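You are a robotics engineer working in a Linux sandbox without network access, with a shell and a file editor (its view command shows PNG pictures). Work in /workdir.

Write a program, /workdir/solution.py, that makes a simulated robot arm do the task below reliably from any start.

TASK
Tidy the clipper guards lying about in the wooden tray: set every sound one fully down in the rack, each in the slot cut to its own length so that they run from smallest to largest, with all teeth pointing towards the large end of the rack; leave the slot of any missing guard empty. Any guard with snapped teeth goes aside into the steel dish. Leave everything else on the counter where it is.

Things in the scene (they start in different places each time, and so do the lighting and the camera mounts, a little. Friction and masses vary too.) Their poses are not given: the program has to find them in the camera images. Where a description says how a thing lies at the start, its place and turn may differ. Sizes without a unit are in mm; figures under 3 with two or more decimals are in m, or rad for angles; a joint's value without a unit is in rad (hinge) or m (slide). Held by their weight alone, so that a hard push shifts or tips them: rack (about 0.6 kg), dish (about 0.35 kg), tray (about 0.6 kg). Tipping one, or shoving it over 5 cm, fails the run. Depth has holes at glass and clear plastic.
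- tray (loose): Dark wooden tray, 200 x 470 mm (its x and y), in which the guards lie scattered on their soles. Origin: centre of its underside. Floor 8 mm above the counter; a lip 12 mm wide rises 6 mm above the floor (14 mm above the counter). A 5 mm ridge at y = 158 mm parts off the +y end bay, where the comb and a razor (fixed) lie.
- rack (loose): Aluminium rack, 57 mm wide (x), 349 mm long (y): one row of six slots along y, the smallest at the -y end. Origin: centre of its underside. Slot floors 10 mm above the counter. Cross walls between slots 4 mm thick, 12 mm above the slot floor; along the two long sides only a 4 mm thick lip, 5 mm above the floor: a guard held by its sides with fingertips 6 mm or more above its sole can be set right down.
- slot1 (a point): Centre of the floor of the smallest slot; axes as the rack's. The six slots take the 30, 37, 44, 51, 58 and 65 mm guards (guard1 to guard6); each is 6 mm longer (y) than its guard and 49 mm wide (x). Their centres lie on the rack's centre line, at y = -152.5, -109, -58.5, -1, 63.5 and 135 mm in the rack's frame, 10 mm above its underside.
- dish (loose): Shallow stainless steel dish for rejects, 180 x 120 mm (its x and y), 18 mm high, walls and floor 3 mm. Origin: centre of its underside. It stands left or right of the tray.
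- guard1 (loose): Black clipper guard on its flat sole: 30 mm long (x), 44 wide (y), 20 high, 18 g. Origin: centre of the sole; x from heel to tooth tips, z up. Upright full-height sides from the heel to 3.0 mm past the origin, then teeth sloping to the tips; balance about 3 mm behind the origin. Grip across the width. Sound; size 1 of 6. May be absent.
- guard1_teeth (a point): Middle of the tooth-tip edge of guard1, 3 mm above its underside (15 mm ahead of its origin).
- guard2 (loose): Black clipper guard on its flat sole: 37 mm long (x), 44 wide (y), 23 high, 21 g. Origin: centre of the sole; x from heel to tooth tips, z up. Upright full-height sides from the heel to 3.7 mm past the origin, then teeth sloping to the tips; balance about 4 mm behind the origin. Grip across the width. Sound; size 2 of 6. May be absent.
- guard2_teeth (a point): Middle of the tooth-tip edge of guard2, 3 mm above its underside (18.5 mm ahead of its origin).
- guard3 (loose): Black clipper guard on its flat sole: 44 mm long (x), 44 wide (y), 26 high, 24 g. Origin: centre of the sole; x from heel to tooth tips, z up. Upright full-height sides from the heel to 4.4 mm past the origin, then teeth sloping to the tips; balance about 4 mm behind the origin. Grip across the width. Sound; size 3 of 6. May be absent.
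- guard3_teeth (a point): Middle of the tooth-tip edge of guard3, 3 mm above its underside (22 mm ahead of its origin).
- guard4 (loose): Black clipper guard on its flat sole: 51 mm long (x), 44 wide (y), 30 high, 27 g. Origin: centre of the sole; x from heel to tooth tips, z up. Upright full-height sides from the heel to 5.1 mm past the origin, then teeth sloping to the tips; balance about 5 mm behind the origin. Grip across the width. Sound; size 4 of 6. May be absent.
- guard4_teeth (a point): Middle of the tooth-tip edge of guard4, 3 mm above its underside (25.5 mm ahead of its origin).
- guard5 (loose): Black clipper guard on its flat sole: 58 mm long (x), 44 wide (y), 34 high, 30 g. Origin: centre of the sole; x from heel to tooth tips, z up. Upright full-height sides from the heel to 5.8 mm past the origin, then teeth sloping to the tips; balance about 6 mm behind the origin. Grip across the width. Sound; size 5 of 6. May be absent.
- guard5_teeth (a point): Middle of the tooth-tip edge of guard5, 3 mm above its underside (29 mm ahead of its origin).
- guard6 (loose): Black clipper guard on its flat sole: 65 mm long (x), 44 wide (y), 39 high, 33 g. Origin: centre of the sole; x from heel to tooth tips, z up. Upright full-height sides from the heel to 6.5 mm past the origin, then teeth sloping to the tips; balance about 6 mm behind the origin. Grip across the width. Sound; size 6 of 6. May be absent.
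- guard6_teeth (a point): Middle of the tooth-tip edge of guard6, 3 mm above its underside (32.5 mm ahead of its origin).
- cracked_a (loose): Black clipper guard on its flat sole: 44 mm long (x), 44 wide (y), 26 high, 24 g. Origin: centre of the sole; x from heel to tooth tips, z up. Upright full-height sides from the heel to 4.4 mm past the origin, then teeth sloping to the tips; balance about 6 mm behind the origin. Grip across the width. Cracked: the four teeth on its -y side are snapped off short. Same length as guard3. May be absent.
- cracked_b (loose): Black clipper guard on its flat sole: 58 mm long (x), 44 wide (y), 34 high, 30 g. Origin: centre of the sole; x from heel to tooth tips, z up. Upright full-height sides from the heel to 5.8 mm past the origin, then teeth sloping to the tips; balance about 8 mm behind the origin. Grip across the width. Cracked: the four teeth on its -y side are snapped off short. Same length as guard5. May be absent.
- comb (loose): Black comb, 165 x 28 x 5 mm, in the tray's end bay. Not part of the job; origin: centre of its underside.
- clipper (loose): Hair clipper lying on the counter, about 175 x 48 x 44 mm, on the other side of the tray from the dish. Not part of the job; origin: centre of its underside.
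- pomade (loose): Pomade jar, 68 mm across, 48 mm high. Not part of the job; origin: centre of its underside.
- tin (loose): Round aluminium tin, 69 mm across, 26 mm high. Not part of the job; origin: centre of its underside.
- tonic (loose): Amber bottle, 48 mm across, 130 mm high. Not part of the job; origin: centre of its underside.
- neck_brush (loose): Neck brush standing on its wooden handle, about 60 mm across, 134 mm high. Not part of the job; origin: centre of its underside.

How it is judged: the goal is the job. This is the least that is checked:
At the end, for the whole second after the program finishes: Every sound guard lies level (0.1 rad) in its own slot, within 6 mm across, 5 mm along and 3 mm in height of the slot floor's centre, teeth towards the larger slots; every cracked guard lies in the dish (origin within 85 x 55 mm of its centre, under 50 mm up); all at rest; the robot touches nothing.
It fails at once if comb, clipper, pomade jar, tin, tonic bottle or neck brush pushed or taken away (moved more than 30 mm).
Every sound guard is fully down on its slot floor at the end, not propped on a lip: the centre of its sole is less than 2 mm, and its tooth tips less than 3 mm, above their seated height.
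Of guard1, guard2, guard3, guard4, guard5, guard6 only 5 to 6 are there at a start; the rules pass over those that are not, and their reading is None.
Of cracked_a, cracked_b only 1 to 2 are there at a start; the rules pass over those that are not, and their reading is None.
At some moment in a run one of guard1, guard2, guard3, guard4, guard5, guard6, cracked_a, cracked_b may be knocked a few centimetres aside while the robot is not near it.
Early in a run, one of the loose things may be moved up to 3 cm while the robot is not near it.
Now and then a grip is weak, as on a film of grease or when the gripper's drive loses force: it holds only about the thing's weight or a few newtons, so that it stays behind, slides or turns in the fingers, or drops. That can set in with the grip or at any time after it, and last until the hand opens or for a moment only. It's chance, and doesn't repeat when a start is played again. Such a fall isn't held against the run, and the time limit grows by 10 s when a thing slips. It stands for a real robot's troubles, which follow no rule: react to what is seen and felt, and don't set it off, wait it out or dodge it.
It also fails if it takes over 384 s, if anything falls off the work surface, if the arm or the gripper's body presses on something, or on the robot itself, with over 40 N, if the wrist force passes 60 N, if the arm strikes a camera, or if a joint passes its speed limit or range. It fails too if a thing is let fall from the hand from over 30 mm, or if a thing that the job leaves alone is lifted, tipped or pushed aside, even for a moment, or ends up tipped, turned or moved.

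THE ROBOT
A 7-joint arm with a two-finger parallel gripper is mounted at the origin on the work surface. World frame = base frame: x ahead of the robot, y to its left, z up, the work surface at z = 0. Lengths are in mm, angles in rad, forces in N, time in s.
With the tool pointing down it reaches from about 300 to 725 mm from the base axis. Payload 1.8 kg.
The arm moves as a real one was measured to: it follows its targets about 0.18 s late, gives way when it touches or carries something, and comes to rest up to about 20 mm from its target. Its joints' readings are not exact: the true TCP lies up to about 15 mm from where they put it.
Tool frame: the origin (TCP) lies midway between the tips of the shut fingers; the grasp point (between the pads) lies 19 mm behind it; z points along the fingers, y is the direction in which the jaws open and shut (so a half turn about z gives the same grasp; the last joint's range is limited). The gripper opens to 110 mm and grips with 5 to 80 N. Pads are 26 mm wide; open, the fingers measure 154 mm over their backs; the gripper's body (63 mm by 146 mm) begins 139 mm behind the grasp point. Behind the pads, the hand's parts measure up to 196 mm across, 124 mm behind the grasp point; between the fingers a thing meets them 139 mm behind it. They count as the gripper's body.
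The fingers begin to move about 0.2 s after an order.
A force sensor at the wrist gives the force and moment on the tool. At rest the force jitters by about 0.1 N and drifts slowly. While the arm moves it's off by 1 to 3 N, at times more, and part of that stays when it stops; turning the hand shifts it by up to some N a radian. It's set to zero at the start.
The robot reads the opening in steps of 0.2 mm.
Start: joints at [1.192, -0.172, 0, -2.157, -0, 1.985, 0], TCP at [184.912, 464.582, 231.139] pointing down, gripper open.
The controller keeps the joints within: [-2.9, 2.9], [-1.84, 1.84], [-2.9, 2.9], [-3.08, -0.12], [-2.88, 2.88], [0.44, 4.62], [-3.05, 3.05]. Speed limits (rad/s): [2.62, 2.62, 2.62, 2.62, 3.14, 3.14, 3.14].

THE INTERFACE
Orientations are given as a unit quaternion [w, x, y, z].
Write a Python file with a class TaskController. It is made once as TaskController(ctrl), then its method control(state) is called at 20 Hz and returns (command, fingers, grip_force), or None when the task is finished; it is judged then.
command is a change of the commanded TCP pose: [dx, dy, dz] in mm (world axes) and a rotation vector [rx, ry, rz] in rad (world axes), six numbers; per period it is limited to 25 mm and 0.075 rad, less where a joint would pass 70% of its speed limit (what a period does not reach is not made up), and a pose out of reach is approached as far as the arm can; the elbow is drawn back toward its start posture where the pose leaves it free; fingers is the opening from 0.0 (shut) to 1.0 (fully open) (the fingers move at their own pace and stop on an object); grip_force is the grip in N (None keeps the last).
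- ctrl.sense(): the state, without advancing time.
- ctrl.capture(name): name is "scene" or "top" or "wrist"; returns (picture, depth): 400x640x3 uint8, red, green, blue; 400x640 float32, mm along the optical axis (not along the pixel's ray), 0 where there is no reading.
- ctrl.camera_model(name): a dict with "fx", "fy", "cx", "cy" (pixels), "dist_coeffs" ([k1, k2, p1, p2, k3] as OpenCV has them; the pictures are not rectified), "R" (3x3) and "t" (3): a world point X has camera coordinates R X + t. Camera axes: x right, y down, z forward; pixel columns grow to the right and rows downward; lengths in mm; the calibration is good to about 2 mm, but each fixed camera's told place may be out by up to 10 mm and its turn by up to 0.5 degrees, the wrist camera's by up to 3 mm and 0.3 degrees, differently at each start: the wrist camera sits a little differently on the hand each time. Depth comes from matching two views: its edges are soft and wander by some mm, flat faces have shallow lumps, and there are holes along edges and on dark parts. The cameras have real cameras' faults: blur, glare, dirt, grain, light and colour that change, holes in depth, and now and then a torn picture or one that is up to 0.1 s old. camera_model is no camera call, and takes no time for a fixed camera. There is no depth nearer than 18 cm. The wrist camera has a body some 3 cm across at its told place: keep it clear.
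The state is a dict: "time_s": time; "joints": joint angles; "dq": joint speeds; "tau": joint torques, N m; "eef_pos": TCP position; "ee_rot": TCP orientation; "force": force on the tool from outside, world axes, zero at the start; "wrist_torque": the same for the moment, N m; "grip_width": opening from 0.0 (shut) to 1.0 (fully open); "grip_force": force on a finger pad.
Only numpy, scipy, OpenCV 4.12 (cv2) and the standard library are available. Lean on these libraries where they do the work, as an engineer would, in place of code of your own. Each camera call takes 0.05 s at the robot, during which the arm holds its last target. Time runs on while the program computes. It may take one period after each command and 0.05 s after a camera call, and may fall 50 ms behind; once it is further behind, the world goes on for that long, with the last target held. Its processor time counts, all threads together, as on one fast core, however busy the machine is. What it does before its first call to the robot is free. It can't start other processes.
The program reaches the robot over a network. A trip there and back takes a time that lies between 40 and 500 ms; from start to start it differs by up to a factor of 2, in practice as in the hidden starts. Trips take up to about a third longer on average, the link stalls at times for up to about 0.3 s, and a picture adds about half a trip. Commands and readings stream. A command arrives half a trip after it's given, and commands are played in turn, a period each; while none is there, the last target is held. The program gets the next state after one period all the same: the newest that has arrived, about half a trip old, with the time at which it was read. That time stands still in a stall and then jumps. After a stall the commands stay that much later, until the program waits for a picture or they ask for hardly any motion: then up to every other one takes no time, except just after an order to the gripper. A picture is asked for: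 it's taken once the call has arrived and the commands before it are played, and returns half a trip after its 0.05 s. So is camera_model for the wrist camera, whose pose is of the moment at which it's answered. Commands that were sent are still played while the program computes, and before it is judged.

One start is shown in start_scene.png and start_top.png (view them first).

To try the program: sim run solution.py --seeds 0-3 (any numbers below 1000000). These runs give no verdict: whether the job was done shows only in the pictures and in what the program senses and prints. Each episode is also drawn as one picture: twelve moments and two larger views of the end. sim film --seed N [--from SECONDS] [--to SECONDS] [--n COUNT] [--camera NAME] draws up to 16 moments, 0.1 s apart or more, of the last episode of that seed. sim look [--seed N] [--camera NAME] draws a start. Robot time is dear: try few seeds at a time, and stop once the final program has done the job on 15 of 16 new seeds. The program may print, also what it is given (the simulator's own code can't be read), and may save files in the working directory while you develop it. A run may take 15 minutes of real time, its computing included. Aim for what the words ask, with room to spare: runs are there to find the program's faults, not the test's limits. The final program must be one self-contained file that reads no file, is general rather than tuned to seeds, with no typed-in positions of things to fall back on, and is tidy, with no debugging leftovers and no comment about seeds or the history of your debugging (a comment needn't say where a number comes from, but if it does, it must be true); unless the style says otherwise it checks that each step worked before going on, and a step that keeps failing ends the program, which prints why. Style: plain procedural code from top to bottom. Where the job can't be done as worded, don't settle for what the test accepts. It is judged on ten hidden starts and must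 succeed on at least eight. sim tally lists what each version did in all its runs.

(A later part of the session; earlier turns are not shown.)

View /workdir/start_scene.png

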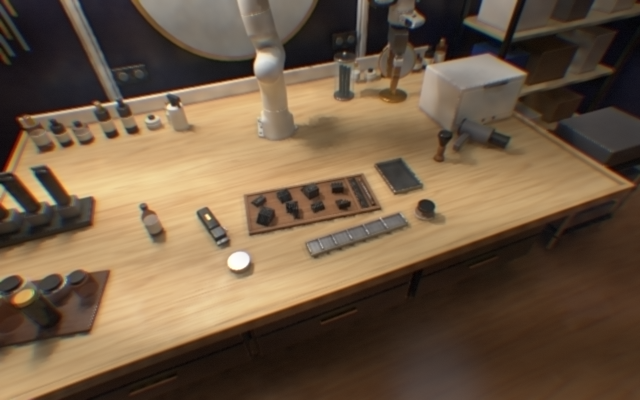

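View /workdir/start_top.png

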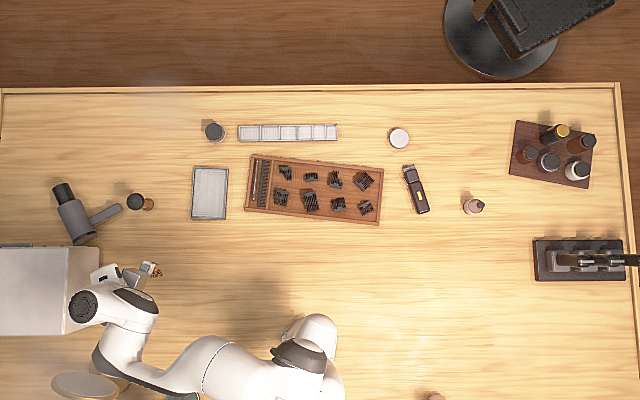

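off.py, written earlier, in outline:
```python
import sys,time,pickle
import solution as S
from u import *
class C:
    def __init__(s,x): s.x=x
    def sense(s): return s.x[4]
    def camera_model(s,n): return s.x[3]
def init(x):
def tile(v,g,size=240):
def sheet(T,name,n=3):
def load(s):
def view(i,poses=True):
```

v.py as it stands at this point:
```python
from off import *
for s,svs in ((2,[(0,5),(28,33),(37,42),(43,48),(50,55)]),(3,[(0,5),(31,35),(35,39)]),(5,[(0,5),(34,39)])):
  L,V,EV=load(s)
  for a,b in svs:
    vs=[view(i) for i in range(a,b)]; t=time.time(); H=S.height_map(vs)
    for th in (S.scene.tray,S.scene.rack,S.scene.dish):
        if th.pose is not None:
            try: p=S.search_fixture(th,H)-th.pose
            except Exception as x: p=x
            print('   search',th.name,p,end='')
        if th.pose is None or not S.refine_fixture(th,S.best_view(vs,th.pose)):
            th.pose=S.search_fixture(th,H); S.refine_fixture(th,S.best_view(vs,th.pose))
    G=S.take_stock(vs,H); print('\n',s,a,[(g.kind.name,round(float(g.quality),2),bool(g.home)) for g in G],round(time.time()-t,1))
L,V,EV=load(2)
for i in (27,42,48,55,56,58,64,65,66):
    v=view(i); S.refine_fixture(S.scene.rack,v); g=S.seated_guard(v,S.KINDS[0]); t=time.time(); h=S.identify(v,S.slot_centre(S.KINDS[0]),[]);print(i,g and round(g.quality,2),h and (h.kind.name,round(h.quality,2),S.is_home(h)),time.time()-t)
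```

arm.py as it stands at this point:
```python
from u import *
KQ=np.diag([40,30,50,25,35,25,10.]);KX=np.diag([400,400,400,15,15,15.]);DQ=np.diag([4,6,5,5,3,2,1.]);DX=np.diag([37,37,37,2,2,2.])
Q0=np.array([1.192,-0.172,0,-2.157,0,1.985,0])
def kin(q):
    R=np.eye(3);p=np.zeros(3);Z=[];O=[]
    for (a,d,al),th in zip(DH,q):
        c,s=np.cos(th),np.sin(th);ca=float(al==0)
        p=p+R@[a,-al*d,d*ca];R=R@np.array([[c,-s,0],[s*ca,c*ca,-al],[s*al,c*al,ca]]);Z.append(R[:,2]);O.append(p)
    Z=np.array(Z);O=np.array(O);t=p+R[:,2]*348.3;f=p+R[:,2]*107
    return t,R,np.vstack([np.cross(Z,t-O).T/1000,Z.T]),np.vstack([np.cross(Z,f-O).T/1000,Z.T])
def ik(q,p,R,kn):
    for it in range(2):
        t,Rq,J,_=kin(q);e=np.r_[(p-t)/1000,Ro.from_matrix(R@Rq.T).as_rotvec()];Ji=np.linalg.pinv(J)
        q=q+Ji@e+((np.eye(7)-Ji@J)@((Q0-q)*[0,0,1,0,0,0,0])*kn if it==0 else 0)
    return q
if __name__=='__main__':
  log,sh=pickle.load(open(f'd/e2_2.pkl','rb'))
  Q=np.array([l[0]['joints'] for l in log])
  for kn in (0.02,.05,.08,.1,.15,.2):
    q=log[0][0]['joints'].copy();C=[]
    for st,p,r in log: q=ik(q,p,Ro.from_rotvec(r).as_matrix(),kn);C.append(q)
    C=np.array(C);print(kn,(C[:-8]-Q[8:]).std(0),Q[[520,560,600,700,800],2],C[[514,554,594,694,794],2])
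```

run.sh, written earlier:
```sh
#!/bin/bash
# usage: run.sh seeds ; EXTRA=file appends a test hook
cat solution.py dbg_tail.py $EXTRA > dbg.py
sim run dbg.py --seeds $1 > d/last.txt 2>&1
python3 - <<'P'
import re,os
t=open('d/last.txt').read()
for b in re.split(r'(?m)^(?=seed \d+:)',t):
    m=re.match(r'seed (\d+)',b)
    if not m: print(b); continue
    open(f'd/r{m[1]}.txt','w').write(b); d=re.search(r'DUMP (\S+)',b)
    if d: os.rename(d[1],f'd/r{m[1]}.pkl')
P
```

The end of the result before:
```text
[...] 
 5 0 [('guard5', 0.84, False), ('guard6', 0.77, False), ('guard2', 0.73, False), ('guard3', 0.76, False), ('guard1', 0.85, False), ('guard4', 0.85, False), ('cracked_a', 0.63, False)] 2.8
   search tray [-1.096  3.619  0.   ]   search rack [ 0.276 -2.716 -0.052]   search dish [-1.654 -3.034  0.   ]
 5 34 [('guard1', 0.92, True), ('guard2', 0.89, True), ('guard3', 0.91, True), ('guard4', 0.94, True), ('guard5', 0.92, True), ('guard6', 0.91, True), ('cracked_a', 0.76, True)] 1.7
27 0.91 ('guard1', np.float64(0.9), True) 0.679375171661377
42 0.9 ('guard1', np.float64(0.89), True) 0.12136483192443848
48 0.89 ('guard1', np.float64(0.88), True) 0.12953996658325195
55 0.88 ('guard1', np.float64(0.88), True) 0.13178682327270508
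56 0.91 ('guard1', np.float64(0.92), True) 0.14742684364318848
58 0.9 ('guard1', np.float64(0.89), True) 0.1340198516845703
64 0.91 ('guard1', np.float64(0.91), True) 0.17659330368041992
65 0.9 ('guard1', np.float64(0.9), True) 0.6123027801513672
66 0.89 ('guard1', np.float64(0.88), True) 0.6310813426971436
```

```bash
cd /workdir; cat > sum.sh <<'E'
grep -v " \. \|picking\|[0-9ab] is in place$\|DUMP\|peaks.*zzz\|printed" d/last.txt | sed 's/ (in place)/*/g; s/(forces.*limit)//' | cut -c1-170
python3 - <<'P'
import re,numpy as np
t=open('d/last.txt').read()
o=np.array([[float(x) for x in m.split()] for m in re.findall(r'slot off \[(.*?)\]',t)]); print('slot off max',np.abs(o).max(0),'rms',np.sqrt((o**2).mean(0)).round(2),len(o))
print('low q',[(k,q) for k,q in re.findall(r' id (\w+) q (\S+)',t) if float(q)<.8],'held',sorted(re.findall(r'held .* q (\S+)',t))[:4])
print([l.strip() for l in t.splitlines() if re.search('refine|no view|grip room',l)])
P
E
./run.sh 4,6,7,8; bash sum.sh
```

```text

seed 4: ran (236.52 s, 8.4 s of it while the program computed)
  peaks : {'wrist_N': 3.87, 'joint_speed': 0.55}
      12.9 s  seen: guard4, guard3, cracked_a, cracked_b, guard6, guard5, guard2
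     198.3 s  seen: guard2*, guard3*, guard4*, guard5*, guard6*, guard1, cracked_b*, cracked_a*
     234.2 s  seen: guard1*, guard2*, guard3*, guard4*, guard5*, guard6*, cracked_b*, cracked_a*
     234.2 s  done: every guard is in place
    lag 0.8999999999999999 tip [1.1  0.57 0.94]
seed 6: ran (172.82 s, 6.96 s of it while the program computed)
  peaks : {'wrist_N': 2.12, 'joint_speed': 0.48}
      12.4 s  seen: guard5, cracked_a, guard4, guard6, guard2, guard2
     170.2 s  seen: guard2*, guard3*, guard4*, guard5*, guard6*, cracked_a*
     170.2 s  done: every guard is in place
    lag 0.8417 tip [ 0.08  1.44 -2.05]
seed 7: ran (181.62 s, 8.75 s of it while the program computed)
  peaks : {'wrist_N': 4.15, 'joint_speed': 0.48}
      12.0 s  seen: guard2, cracked_b, guard2, cracked_a, guard5, guard6, guard4
     179.2 s  seen: guard2*, guard3*, guard4*, guard5*, guard6*, cracked_a*, cracked_b*
     179.2 s  done: every guard is in place
    lag 0.7333000000000001 tip [ 0.56 -0.23 -1.75]
seed 8: ran (345.17 s, 19.21 s of it while the program computed)
  peaks : {'wrist_N': 6.69, 'joint_speed': 0.7}
      13.0 s  seen: cracked_b, guard3, guard5, guard4, guard6, cracked_a
      21.8 s  what looked like cracked_a cannot be made out from close by
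      34.3 s  seen: guard3, cracked_b, guard2, guard5, guard4, guard6, cracked_a
      52.5 s  setting guard3 down on the tray for a new grip
      78.2 s  setting guard6 down on the tray for a new grip
     139.4 s  cracked_a does not lie as it should
     152.4 s  seen: guard6*, cracked_a*, cracked_b, guard3, guard2, guard5, guard4
     286.7 s  seen: guard2*, guard3*, guard4*, guard5*, guard6*, cracked_a*, cracked_b*, guard1
     300.8 s  setting guard1 down on the tray for a new grip
     342.2 s  seen: guard1*, guard2*, guard3*, guard4*, guard5*, guard6*, cracked_a*, cracked_b*
     342.2 s  done: every guard is in place
    lag 0.8333 tip [-0.37 -0.25 -1.84]
seed 4 drawn, picture: /workdir/pics/film_13_4.png
seed 6 drawn, picture: /workdir/pics/film_13_6.png
seed 7 drawn, picture: /workdir/pics/film_13_7.png
seed 8 drawn, picture: /workdir/pics/film_13_8.png
4 run
slot off max [0.8  1.89 0.97] rms [0.49 0.9  0.53] 22
low q [('cracked_a', '0.77'), ('cracked_a', '0.76'), ('cracked_a', '0.78'), ('cracked_a', '0.77'), ('cracked_a', '0.74'), ('cracked_a', '0.71'), ('guard3', '0.39'), ('cracked_b', '0.79')] held ['0.74', '0.77', '0.79', '0.80']
['38.4 s    . grip room 2.8 gap 62 w 44 z [ 0.  0. -1.] in guard [-0.  9.  2.]', '41.8 s    . grip room 1.7 gap 51.0 w 44.0 z [ 0.  0. -1.] in guard [-6.5 -0.  10. ]', '44.9 s    . grip room 2.9 gap 56.0 w 44.0 z [ 0.38  0.22 -0.9 ] in guard [-6.58 -0.   16.81]', '64.5 s    . grip room inf gap 62.0 w 44.0 z [-0.1  -0.42 -0.9 ] in guard [-10.74   0.    12.76]', '67.7 s    . grip room 23.7 gap 62.0 w 44.0 z [-0.11 -0.42 -0.9 ] in guard [-11.53  -0.    15.21]', '91.8 s    . grip room 22.0 gap 62.0 w 44.0 z [ 0.09  0.41 -0.91] in guard [-6.5 -0.  10. ]']
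```

```bash
cd /workdir; sed -n '4,62p' d/r8.txt | cut -c1-150; sed -n '/286.7/,$p' d/r8.txt | cut -c1-150; cat > v.py <<'E'
from off import *
L,V,EV=load(8); o=[show(view(i)) for i in (5,6,7,13,14,15)]
cv2.imwrite('m.png',np.vstack([np.hstack(o[i:i+2]) for i in (0,2,4)]))
o=[]
for s in (8,4):
  L,V,EV=load(s); o.append(cv2.resize(cm(S.height_map([view(i) for i in range(5)]),-3,50)[50:200],None,fx=3,fy=3,interpolation=0))
cv2.imwrite('m2.png',np.vstack(o))
E
python3 v.py
```

View /workdir/m.png

View /workdir/m2.png

```text
      13.0 s  seen: cracked_b, guard3, guard5, guard4, guard6, cracked_a
      21.8 s  what looked like cracked_a cannot be made out from close by
      34.3 s  seen: guard3, cracked_b, guard2, guard5, guard4, guard6, cracked_a
      38.4 s    . v14 id cracked_a q 0.80 [ 572.75 -107.57    8.  ] up [0. 0. 1.]
      38.4 s    . grip room 2.8 gap 62 w 44 z [ 0.  0. -1.] in guard [-0.  9.  2.]
      41.8 s    . v15 id guard6 q 0.89 [559.74 -59.48   8.  ] up [0. 0. 1.]
      41.8 s    . grip room 1.7 gap 51.0 w 44.0 z [ 0.  0. -1.] in guard [-6.5 -0.  10. ]
      44.9 s    . v16 id guard3 q 0.83 [569.   -53.9   44.74] up [-0.05  0.01 -1.  ]
      44.9 s    . grip room 2.9 gap 56.0 w 44.0 z [ 0.38  0.22 -0.9 ] in guard [-6.58 -0.   16.81]
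      44.9 s  picking up guard3
      50.8 s    . lower short 0.5 maxlat [9.72 4.34] end [ 2.11 -1.11 -0.47] rot [ 1.5  -1.99  0.39] dF [0.01 0.15 0.06]
      52.5 s  setting guard3 down on the tray for a new grip
      59.8 s    . lower short 5.1 maxlat [4.22 2.21] end [-3.62  0.74 -5.12] rot [ 1.87  0.52 -0.74] dF [0.63 0.53 3.33]
      64.5 s    . v17 id guard5 q 0.91 [ 548.55 -179.4    41.42] up [1.   0.03 0.03]
      64.5 s    . grip room inf gap 62.0 w 44.0 z [-0.1  -0.42 -0.9 ] in guard [-10.74   0.    12.76]
      67.7 s    . v18 id guard6 q 0.91 [ 547.14 -182.55   40.34] up [ 1.    0.01 -0.01]
      67.7 s    . grip room 23.7 gap 62.0 w 44.0 z [-0.11 -0.42 -0.9 ] in guard [-11.53  -0.    15.21]
      67.7 s  picking up guard6
      76.3 s    . lower short 1.4 maxlat [3.34 6.76] end [-1.17  0.08 -1.35] rot [-0.61 -1.13 -0.8 ] dF [ 0.11 -0.08 -0.05]
      78.2 s  setting guard6 down on the tray for a new grip
      87.2 s    . lower short 13.9 maxlat [3.21 3.75] end [-1.01  1.4  -1.  ] rot [-2.14  0.22 -0.98] dF [-0.35  0.22  4.04]
      91.8 s    . v19 id guard6 q 0.93 [ 558.45 -151.08   21.55] up [0.42 0.   0.91]
      91.8 s    . grip room 22.0 gap 62.0 w 44.0 z [ 0.09  0.41 -0.91] in guard [-6.5 -0.  10. ]
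      91.8 s  picking up guard6
      99.7 s    . lower short -0.9 maxlat [1.73 7.56] end [-0.54  3.27  0.93] rot [ 0.12 -0.05 -0.63] dF [0.07 0.05 0.38]
     105.0 s    . v20 held [-7.43 -0.   11.63] up [ 0.02  0.   -1.  ] q 0.87 exp [-9.97  0.    9.81] w 42.1
     108.4 s    . v21 held [-7.55 -0.   11.83] up [ 0.01  0.   -1.  ] q 0.88 exp [-7.43 -0.   11.63] w 42.1
     112.1 s    . lower short 1.3 maxlat [0.27 0.99] end [-0.16  0.61 -1.26] rot [0.25 0.05 0.  ] dF [0.05 0.06 0.43]
     115.0 s    . v22 id guard6 q 0.90 slot off [ 0.65 -0.28 -0.36] rot [-0.01 -0.   -0.03]
     115.0 s  guard6 is in place
     119.1 s    . v23 id cracked_a q 0.71 [ 573.5  -107.67    8.  ] up [0. 0. 1.]
     121.7 s    . v24 id cracked_a q 0.81 [ 572.33 -107.82    8.  ] up [0. 0. 1.]
     121.7 s  picking up cracked_a
     127.5 s    . lower short -0.6 maxlat [0.5  2.21] end [0.22 0.82 0.62] rot [ 0.03 -0.28  0.07] dF [ 0.04 -0.14 -0.23]
     132.8 s    . v25 held [-8.03  0.    9.23] up [-0.01 -0.   -1.  ] q 0.87 exp [-8.07  0.    8.68] w 41.8
     136.4 s    . lower short 1.0 maxlat [3.13 2.41] end [-0.72  0.68 -0.97] rot [ 0.53  0.68 -0.06] dF [-0.46  0.49  1.4 ]
     139.4 s    . v26 id guard3 q 0.39 [ 370.91 -384.      3.  ] up [0. 0. 1.]
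     139.4 s  cracked_a does not lie as it should
     152.4 s  seen: guard6 (in place), cracked_a (in place), cracked_b, guard3, guard2, guard5, guard4
     157.1 s    . v32 id guard5 q 0.90 [561.43  33.11   8.  ] up [0. 0. 1.]
     157.1 s  picking up guard5
     162.9 s    . lower short 0.3 maxlat [0.83 0.97] end [ 0.11  0.16 -0.28] rot [-0.32 -0.13  0.04] dF [-0.14  0.06 -0.01]
     167.9 s    . v33 held [6.07 0.   9.9 ] up [-0.01 -0.   -1.  ] q 0.91 exp [5.91 0.   9.58] w 41.8
     171.5 s    . v34 held [6.11 0.   9.97] up [-0.01 -0.   -1.  ] q 0.91 exp [6.07 0.   9.9 ] w 41.8
     177.4 s    . lower short 0.2 maxlat [1.41 2.17] end [-1.41 -0.16 -0.23] rot [-0.03  0.05 -0.05] dF [-0.21 -0.12  0.15]
     180.3 s    . v35 id guard5 q 0.93 slot off [ 0.16  1.63 -0.7 ] rot [0.02 0.01 0.01]
     180.3 s  guard5 is in place
     183.0 s    . v36 id guard4 q 0.88 [557.94 124.75   8.  ] up [0. 0. 1.]
     183.0 s  picking up guard4
     187.9 s    . lower short 2.5 maxlat [1.33 0.59] end [-0.3   0.01 -2.46] rot [-0.08  0.45 -0.19] dF [-0.08 -0.06  0.2 ]
     192.3 s    . v37 held [ 6.22  0.   11.66] up [-0.03  0.   -1.  ] q 0.90 exp [ 5.37 -0.   11.76] w 41.8
     195.8 s    . v38 held [ 6.61  0.   11.85] up [-0.02 -0.   -1.  ] q 0.90 exp [ 6.22  0.   11.66] w 41.8
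     199.8 s    . lower short 1.8 maxlat [0.5  0.79] end [-0.21  0.22 -1.84] rot [ 0.01 -0.26 -0.09] dF [-0.05  0.15  1.01]
     202.8 s    . v39 id guard4 q 0.94 slot off [-0.68  0.14 -0.85] rot [ 0.02  0.01 -0.  ]
     202.8 s  guard4 is in place
     206.1 s    . v40 id cracked_b q 0.79 [ 480.31 -163.58    8.  ] up [0. 0. 1.]
     206.1 s  picking up cracked_b
     212.0 s    . lower short 0.3 maxlat [1.25 0.43] end [ 0.11 -0.07 -0.33] rot [-0.14 -0.19 -0.02] dF [-0.22  0.14  0.01]
     216.8 s    . v41 held [16.54  0.    9.85] up [ 0.  0. -1.] q 0.79 exp [15.61  0.    9.63] w 42.1
     286.7 s  seen: guard2 (in place), guard3 (in place), guard4 (in place), guard5 (in place), guard6 (in place), cracked_a (in place), cracked_b (in
     291.1 s    . v56 id guard1 q 0.84 [474.88 -73.94   8.  ] up [0. 0. 1.]
     291.1 s  picking up guard1
     296.2 s    . lower short -0.1 maxlat [1.02 5.21] end [-0.06 -2.43  0.06] rot [-0.6  -0.21  0.03] dF [-0.65  0.22  0.47]
     300.8 s    . v57 held [ 5.43 -0.    9.12] up [-0.06 -0.   -1.  ] q 0.81 exp [0.02 0.   9.24] w 41.3
     300.8 s  setting guard1 down on the tray for a new grip
     307.9 s    . lower short 2.0 maxlat [0.8  2.08] end [ 0.49  0.03 -1.96] rot [0.48 0.31 0.05] dF [-0.34 -0.04 -0.27]
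     311.1 s    . v58 id guard1 q 0.85 [515.79  10.06   8.  ] up [0. 0. 1.]
     311.1 s  picking up guard1
     314.6 s    . lower short 2.1 maxlat [1.22 1.03] end [ 0.26 -0.02 -2.06] rot [ 0.08  0.04 -0.17] dF [ 0.   -0.12 -0.02]
     319.2 s    . v59 held [ 2.18  0.   11.6 ] up [-0.01  0.   -1.  ] q 0.87 exp [ 1.47  0.   11.36] w 41.1
     322.9 s    . v60 held [ 2.35  0.   11.45] up [-0.04 -0.   -1.  ] q 0.87 exp [ 2.18  0.   11.6 ] w 41.1
     327.5 s    . lower short 2.0 maxlat [0.53 0.67] end [-0.53 -0.51 -2.01] rot [-0.37  0.19  0.06] dF [-0.48 -0.25  1.88]
     330.4 s    . v61 id guard1 q 0.90 slot off [-0.41  0.98 -0.54] rot [ 0.01 -0.04  0.01]
     330.4 s  guard1 is in place
     342.2 s  seen: guard1 (in place), guard2 (in place), guard3 (in place), guard4 (in place), guard5 (in place), guard6 (in place), cracked_a (in pl
     342.2 s  done: every guard is in place
    lag 0.8333 tip [-0.37 -0.25 -1.84]
    DUMP /workdir/d/new_29003_1799228229963621991.pkl
seed 4 drawn, picture: /workdir/pics/film_13_4.png
seed 6 drawn, picture: /workdir/pics/film_13_6.png
seed 7 drawn, picture: /workdir/pics/film_13_7.png
seed 8 drawn, picture: /workdir/pics/film_13_8.png
4 run
```

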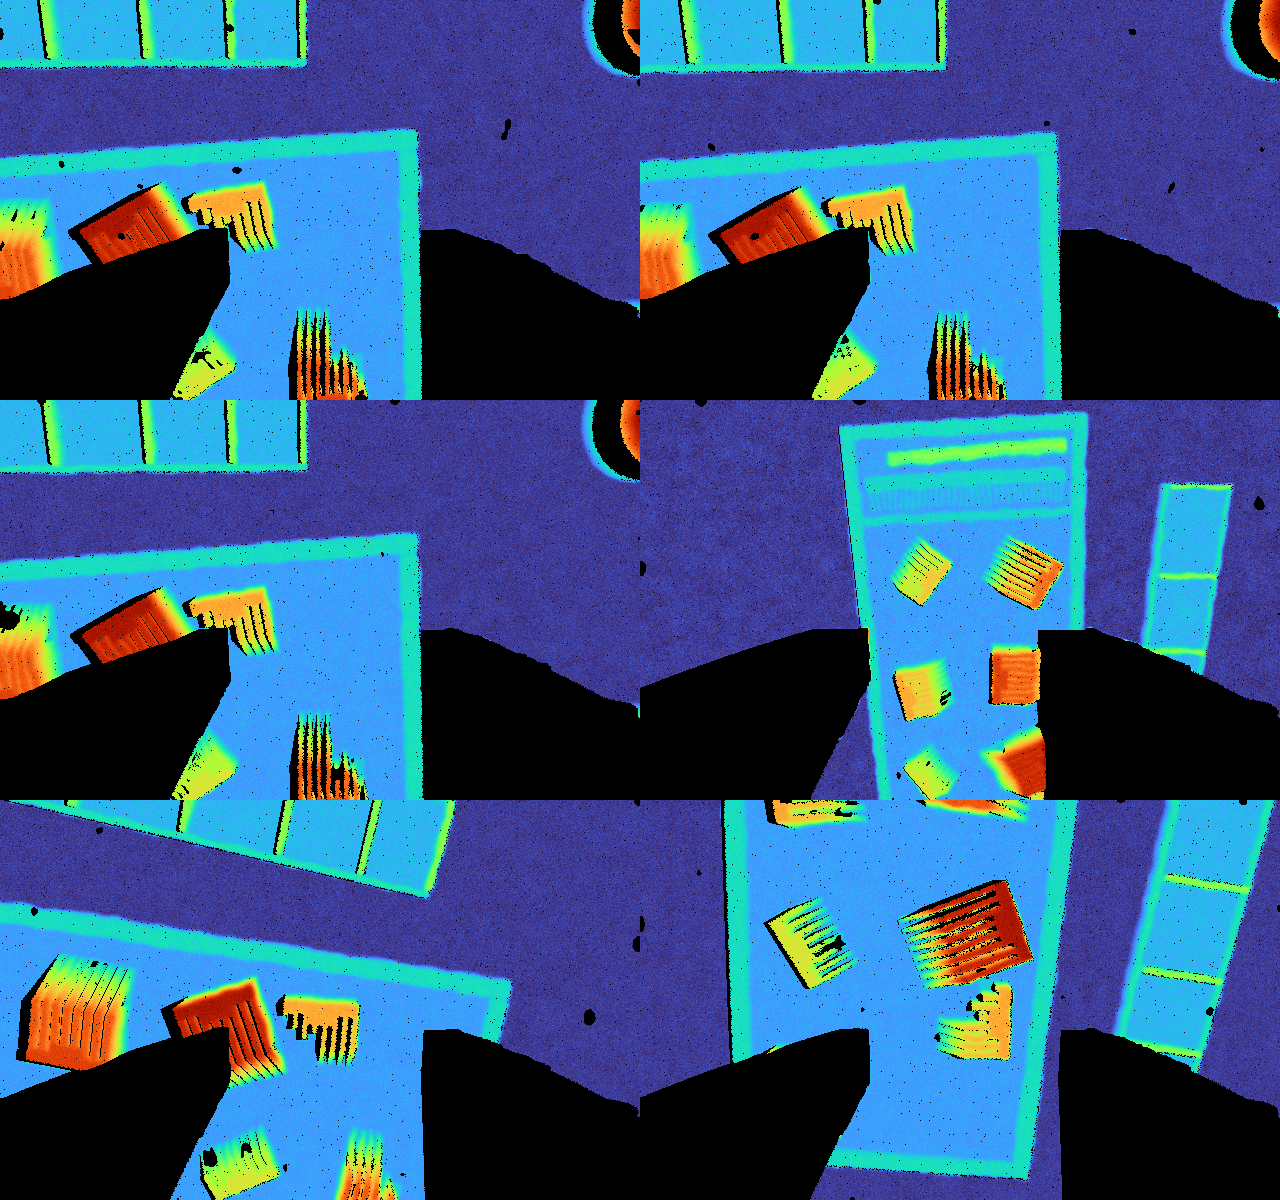

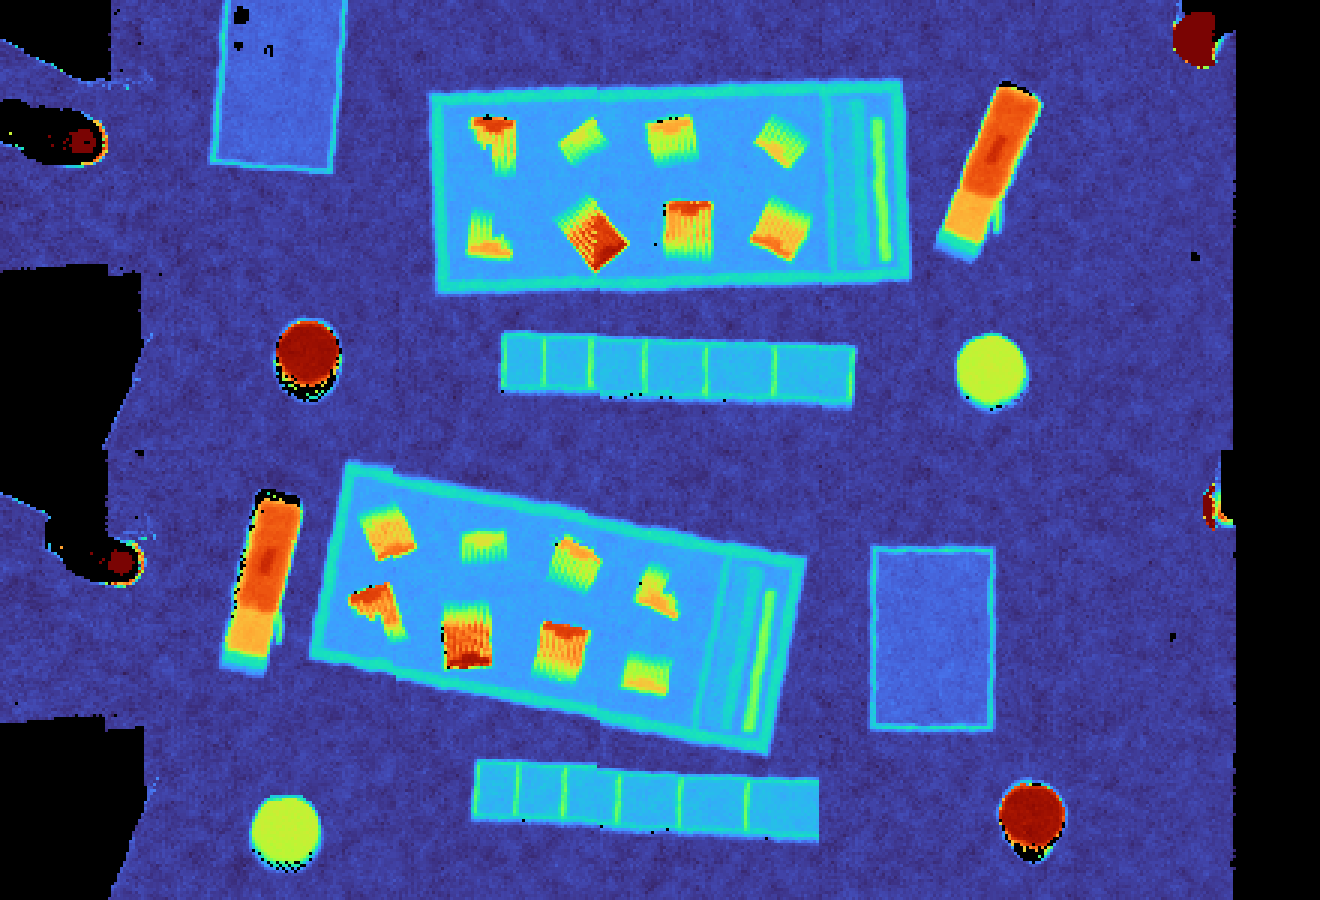

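```bash
cd /workdir; export OMP_NUM_THREADS=1 OPENBLAS_NUM_THREADS=1; grep "lower short" d/last.txt | tr -d '[]' | awk '{x+=$8;y+=$9;n++; printf "%s ",$9}END{print "\n",x/n,y/n}'; cat > v.py <<'E'
from off import *
from arm import ik,kin
L,V,EV=load(8); T=np.array([l[0]['time_s'] for l in L]); Q=np.array([l[0]['joints'] for l in L]); 
cv2.imwrite('m2.png',show(view(26)))
C={}
for kn in (.03,.045,.06):
  q=Q[0].copy();c=[]
  for l in L: q=ik(q,*l[5],kn);c.append(q)
  C[kn]=np.roll(np.array(c),8,0)
k=(T>280)&(T<332); E=np.array([l[3] for l in L])[k]; P=np.array([l[1] for l in L])[k]; Tr=np.array([l[4] for l in L])[k]; tau=np.array([l[0]['tau'] for l in L])[k]
plot([('z',P[:,2]),('ex ey',np.clip(E[:,:2].T,-6,6)),('trim',Tr[:,:3].T),('q3 meas(blue) .03 .045 .06',np.clip([Q[k,2]]+[C[n][k,2] for n in C],-.3,.3)),('q1 q3 q5 vel',np.clip(np.array([l[0]['dq'] for l in L])[k][:,[0,2,4]].T,-.1,.1)),('tau135',np.clip(tau[:,[0,2,4]].T,-3,3))],'m.png',h=170)
E
python3 v.py
```

View /workdir/m.png

View /workdir/m2.png

```text
0.61 0.73 0.5 0.74 1.25 3.64 1.64 1.39 0.4 3.41 1.23 1.52 1.26 0.96 1.92 0.55 0.95 0.55 1.07 0.35 1.18 1.23 2.3 3.24 1.12 0.3 0.37 2.01 0.26 0.63 1.63 0.17 1.39 1.61 0.8 0.65 0.63 0.53 0.65 1.37 0.47 0.74 4.34 2.21 6.76 3.75 7.56 0.99 2.21 2.41 0.97 2.17 0.59 0.79 0.43 1.17 1.48 0.85 1.94 0.95 5.21 2.08 1.03 0.67 
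 1.28359 1.53922
```

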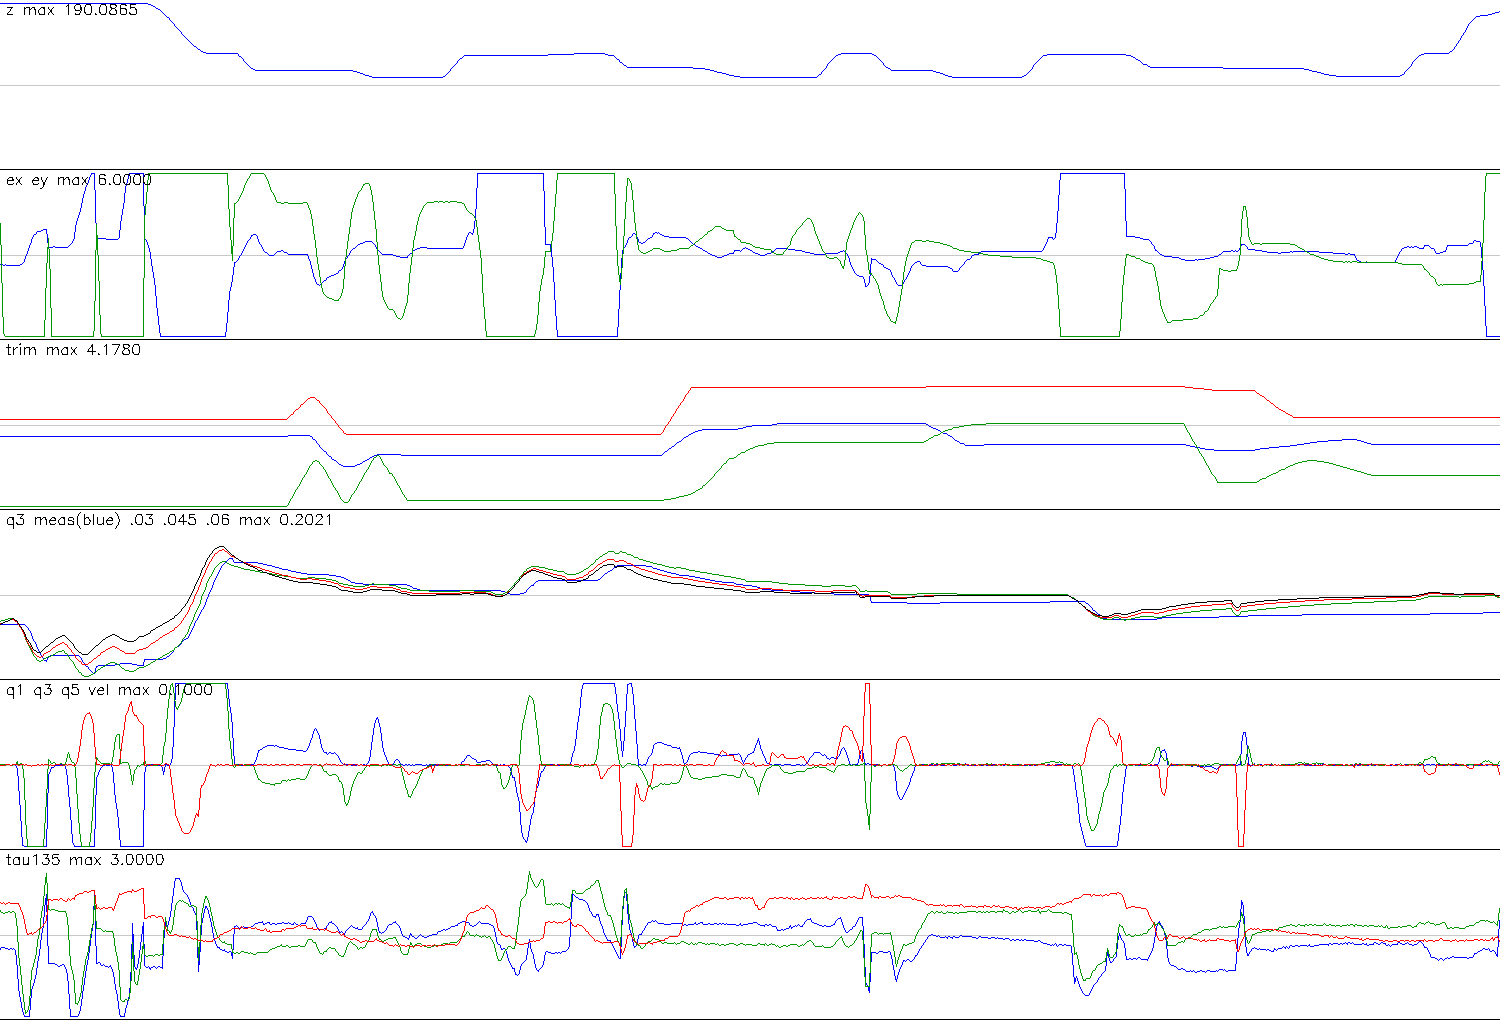

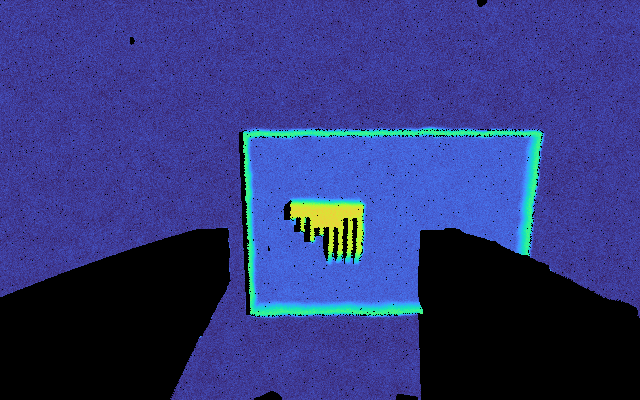

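```bash
cd /workdir; export OMP_NUM_THREADS=1 OPENBLAS_NUM_THREADS=1; cat > v.py <<'E'
from off import *
from arm import ik,kin,KQ,KX,DQ,DX
for s in (4,6,7,8):
  m,L,V,EV=pickle.load(open(f'd/r{s}.pkl','rb')); Q=np.array([l[0]['joints'] for l in L]); D=np.array([l[0]['dq'] for l in L]); tau=np.array([l[0]['tau'] for l in L]); P=np.array([l[0]['eef_pos'] for l in L]); F=np.array([l[0]['force'] for l in L])
  r=np.hypot(P[:,0],P[:,1]); slow=(np.abs(D).max(1)<.12)&(np.abs(F).max(1)<1.2)
  # gravity regressors: potential energy linear in link frames
  def frames(q):
    R=np.eye(3);o=[]
    for (a,d,al),th in zip(DH,q):
        c,s=np.cos(th),np.sin(th);ca=float(al==0);R=R@np.array([[c,-s,0],[s*ca,c*ca,-al],[s*al,c*al,ca]]);o+=list(R[2,:2])
    return np.array(o)
  idx=np.nonzero(slow)[0]; G=np.array([[(frames(Q[i]+np.eye(7)[j]*1e-5)-frames(Q[i]))/1e-5 for j in range(7)] for i in idx])
  A=[];b=[];who=[]
  for n,i in enumerate(idx):
    for j in range(7):
      if abs(D[i,j])>.006 and D[i,j]*D[i-1,j]>0 and D[i,j]*D[i-2,j]>0:
        x=np.zeros(14); x[2*j+(r[i]>640)]=np.sign(D[i,j]); A.append(np.r_[x,G[n,j]]); b.append(tau[i,j]); who.append(j)
  A=np.array(A);b=np.array(b);who=np.array(who); x=np.linalg.lstsq(A,b,rcond=1e-6)[0]; print(s,'near',x[0:14:2],'far',x[1:14:2],'res',np.array([(A@x-b)[who==j].std() for j in range(7)]))
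  for lo,hi in ((380,480),(480,560),(560,640),(640,760)):
    k=slow&(r>lo)&(r<hi); print('   j1',lo,[np.percentile(tau[k&(D[:,0]*g>.006),0],[20,50,80]).round(2) if (k&(D[:,0]*g>.006)).any() else 0 for g in (1,-1)])
E
python3 v.py
```

```text
4 near [0.925 1.216 0.752 1.067 0.836 0.562 0.513] far [0.662 1.309 0.708 0.864 0.863 0.534 0.51 ] res [0.273 0.69  0.199 0.38  0.064 0.061 0.063]
   j1 380 [0, array([-1.1 , -1.08, -1.05])]
   j1 480 [array([0.35, 0.39, 0.47]), array([-1.18, -1.13, -1.08])]
   j1 560 [array([0.34, 0.37, 0.39]), array([-1.18, -1.16, -1.13])]
   j1 640 [array([0.19, 0.24, 0.28]), array([-1.38, -1.3 , -1.23])]
6 near [0.954 1.126 0.738 1.198 0.788 0.56  0.515] far [0.66  1.274 0.559 0.813 0.845 0.551 0.51 ] res [0.351 0.745 0.248 0.412 0.041 0.069 0.026]
   j1 380 [array([0.44, 0.45, 0.64]), array([-1.09, -1.07, -1.04])]
   j1 480 [array([0.34, 0.36, 0.39]), array([-1.17, -1.12, -1.07])]
   j1 560 [array([0.81, 1.32, 2.04]), array([-1.95, -1.02, -1.01])]
   j1 640 [array([0.16, 0.21, 0.27]), array([-1.46, -1.35, -1.28])]
7 near [0.788 1.057 0.728 1.118 0.809 0.595 0.512] far [0.703 1.192 0.622 0.833 0.839 0.526 0.512] res [0.301 0.73  0.24  0.376 0.064 0.075 0.032]
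   j1 380 [0, 0]
   j1 480 [array([0.39, 0.41, 0.45]), array([-1.11, -1.09, -1.05])]
   j1 560 [array([0.33, 0.36, 0.39]), array([-1.19, -1.16, -1.14])]
   j1 640 [array([0.21, 0.29, 0.4 ]), array([-1.37, -1.29, -1.22])]
8 near [0.768 1.149 0.698 1.014 0.831 0.571 0.512] far [0.796 1.229 0.702 0.938 0.836 0.562 0.508] res [0.326 0.654 0.252 0.297 0.059 0.048 0.03 ]
   j1 380 [array([0.16, 0.42, 0.58]), array([-1.09, -1.07, -1.04])]
   j1 480 [array([0.38, 0.42, 0.46]), array([-1.13, -1.09, -1.03])]
   j1 560 [array([0.25, 0.33, 0.39]), array([-1.23, -1.17, -1.09])]
   j1 640 [array([0.17, 0.27, 0.43]), array([-1.38, -1.31, -1.19])]
```

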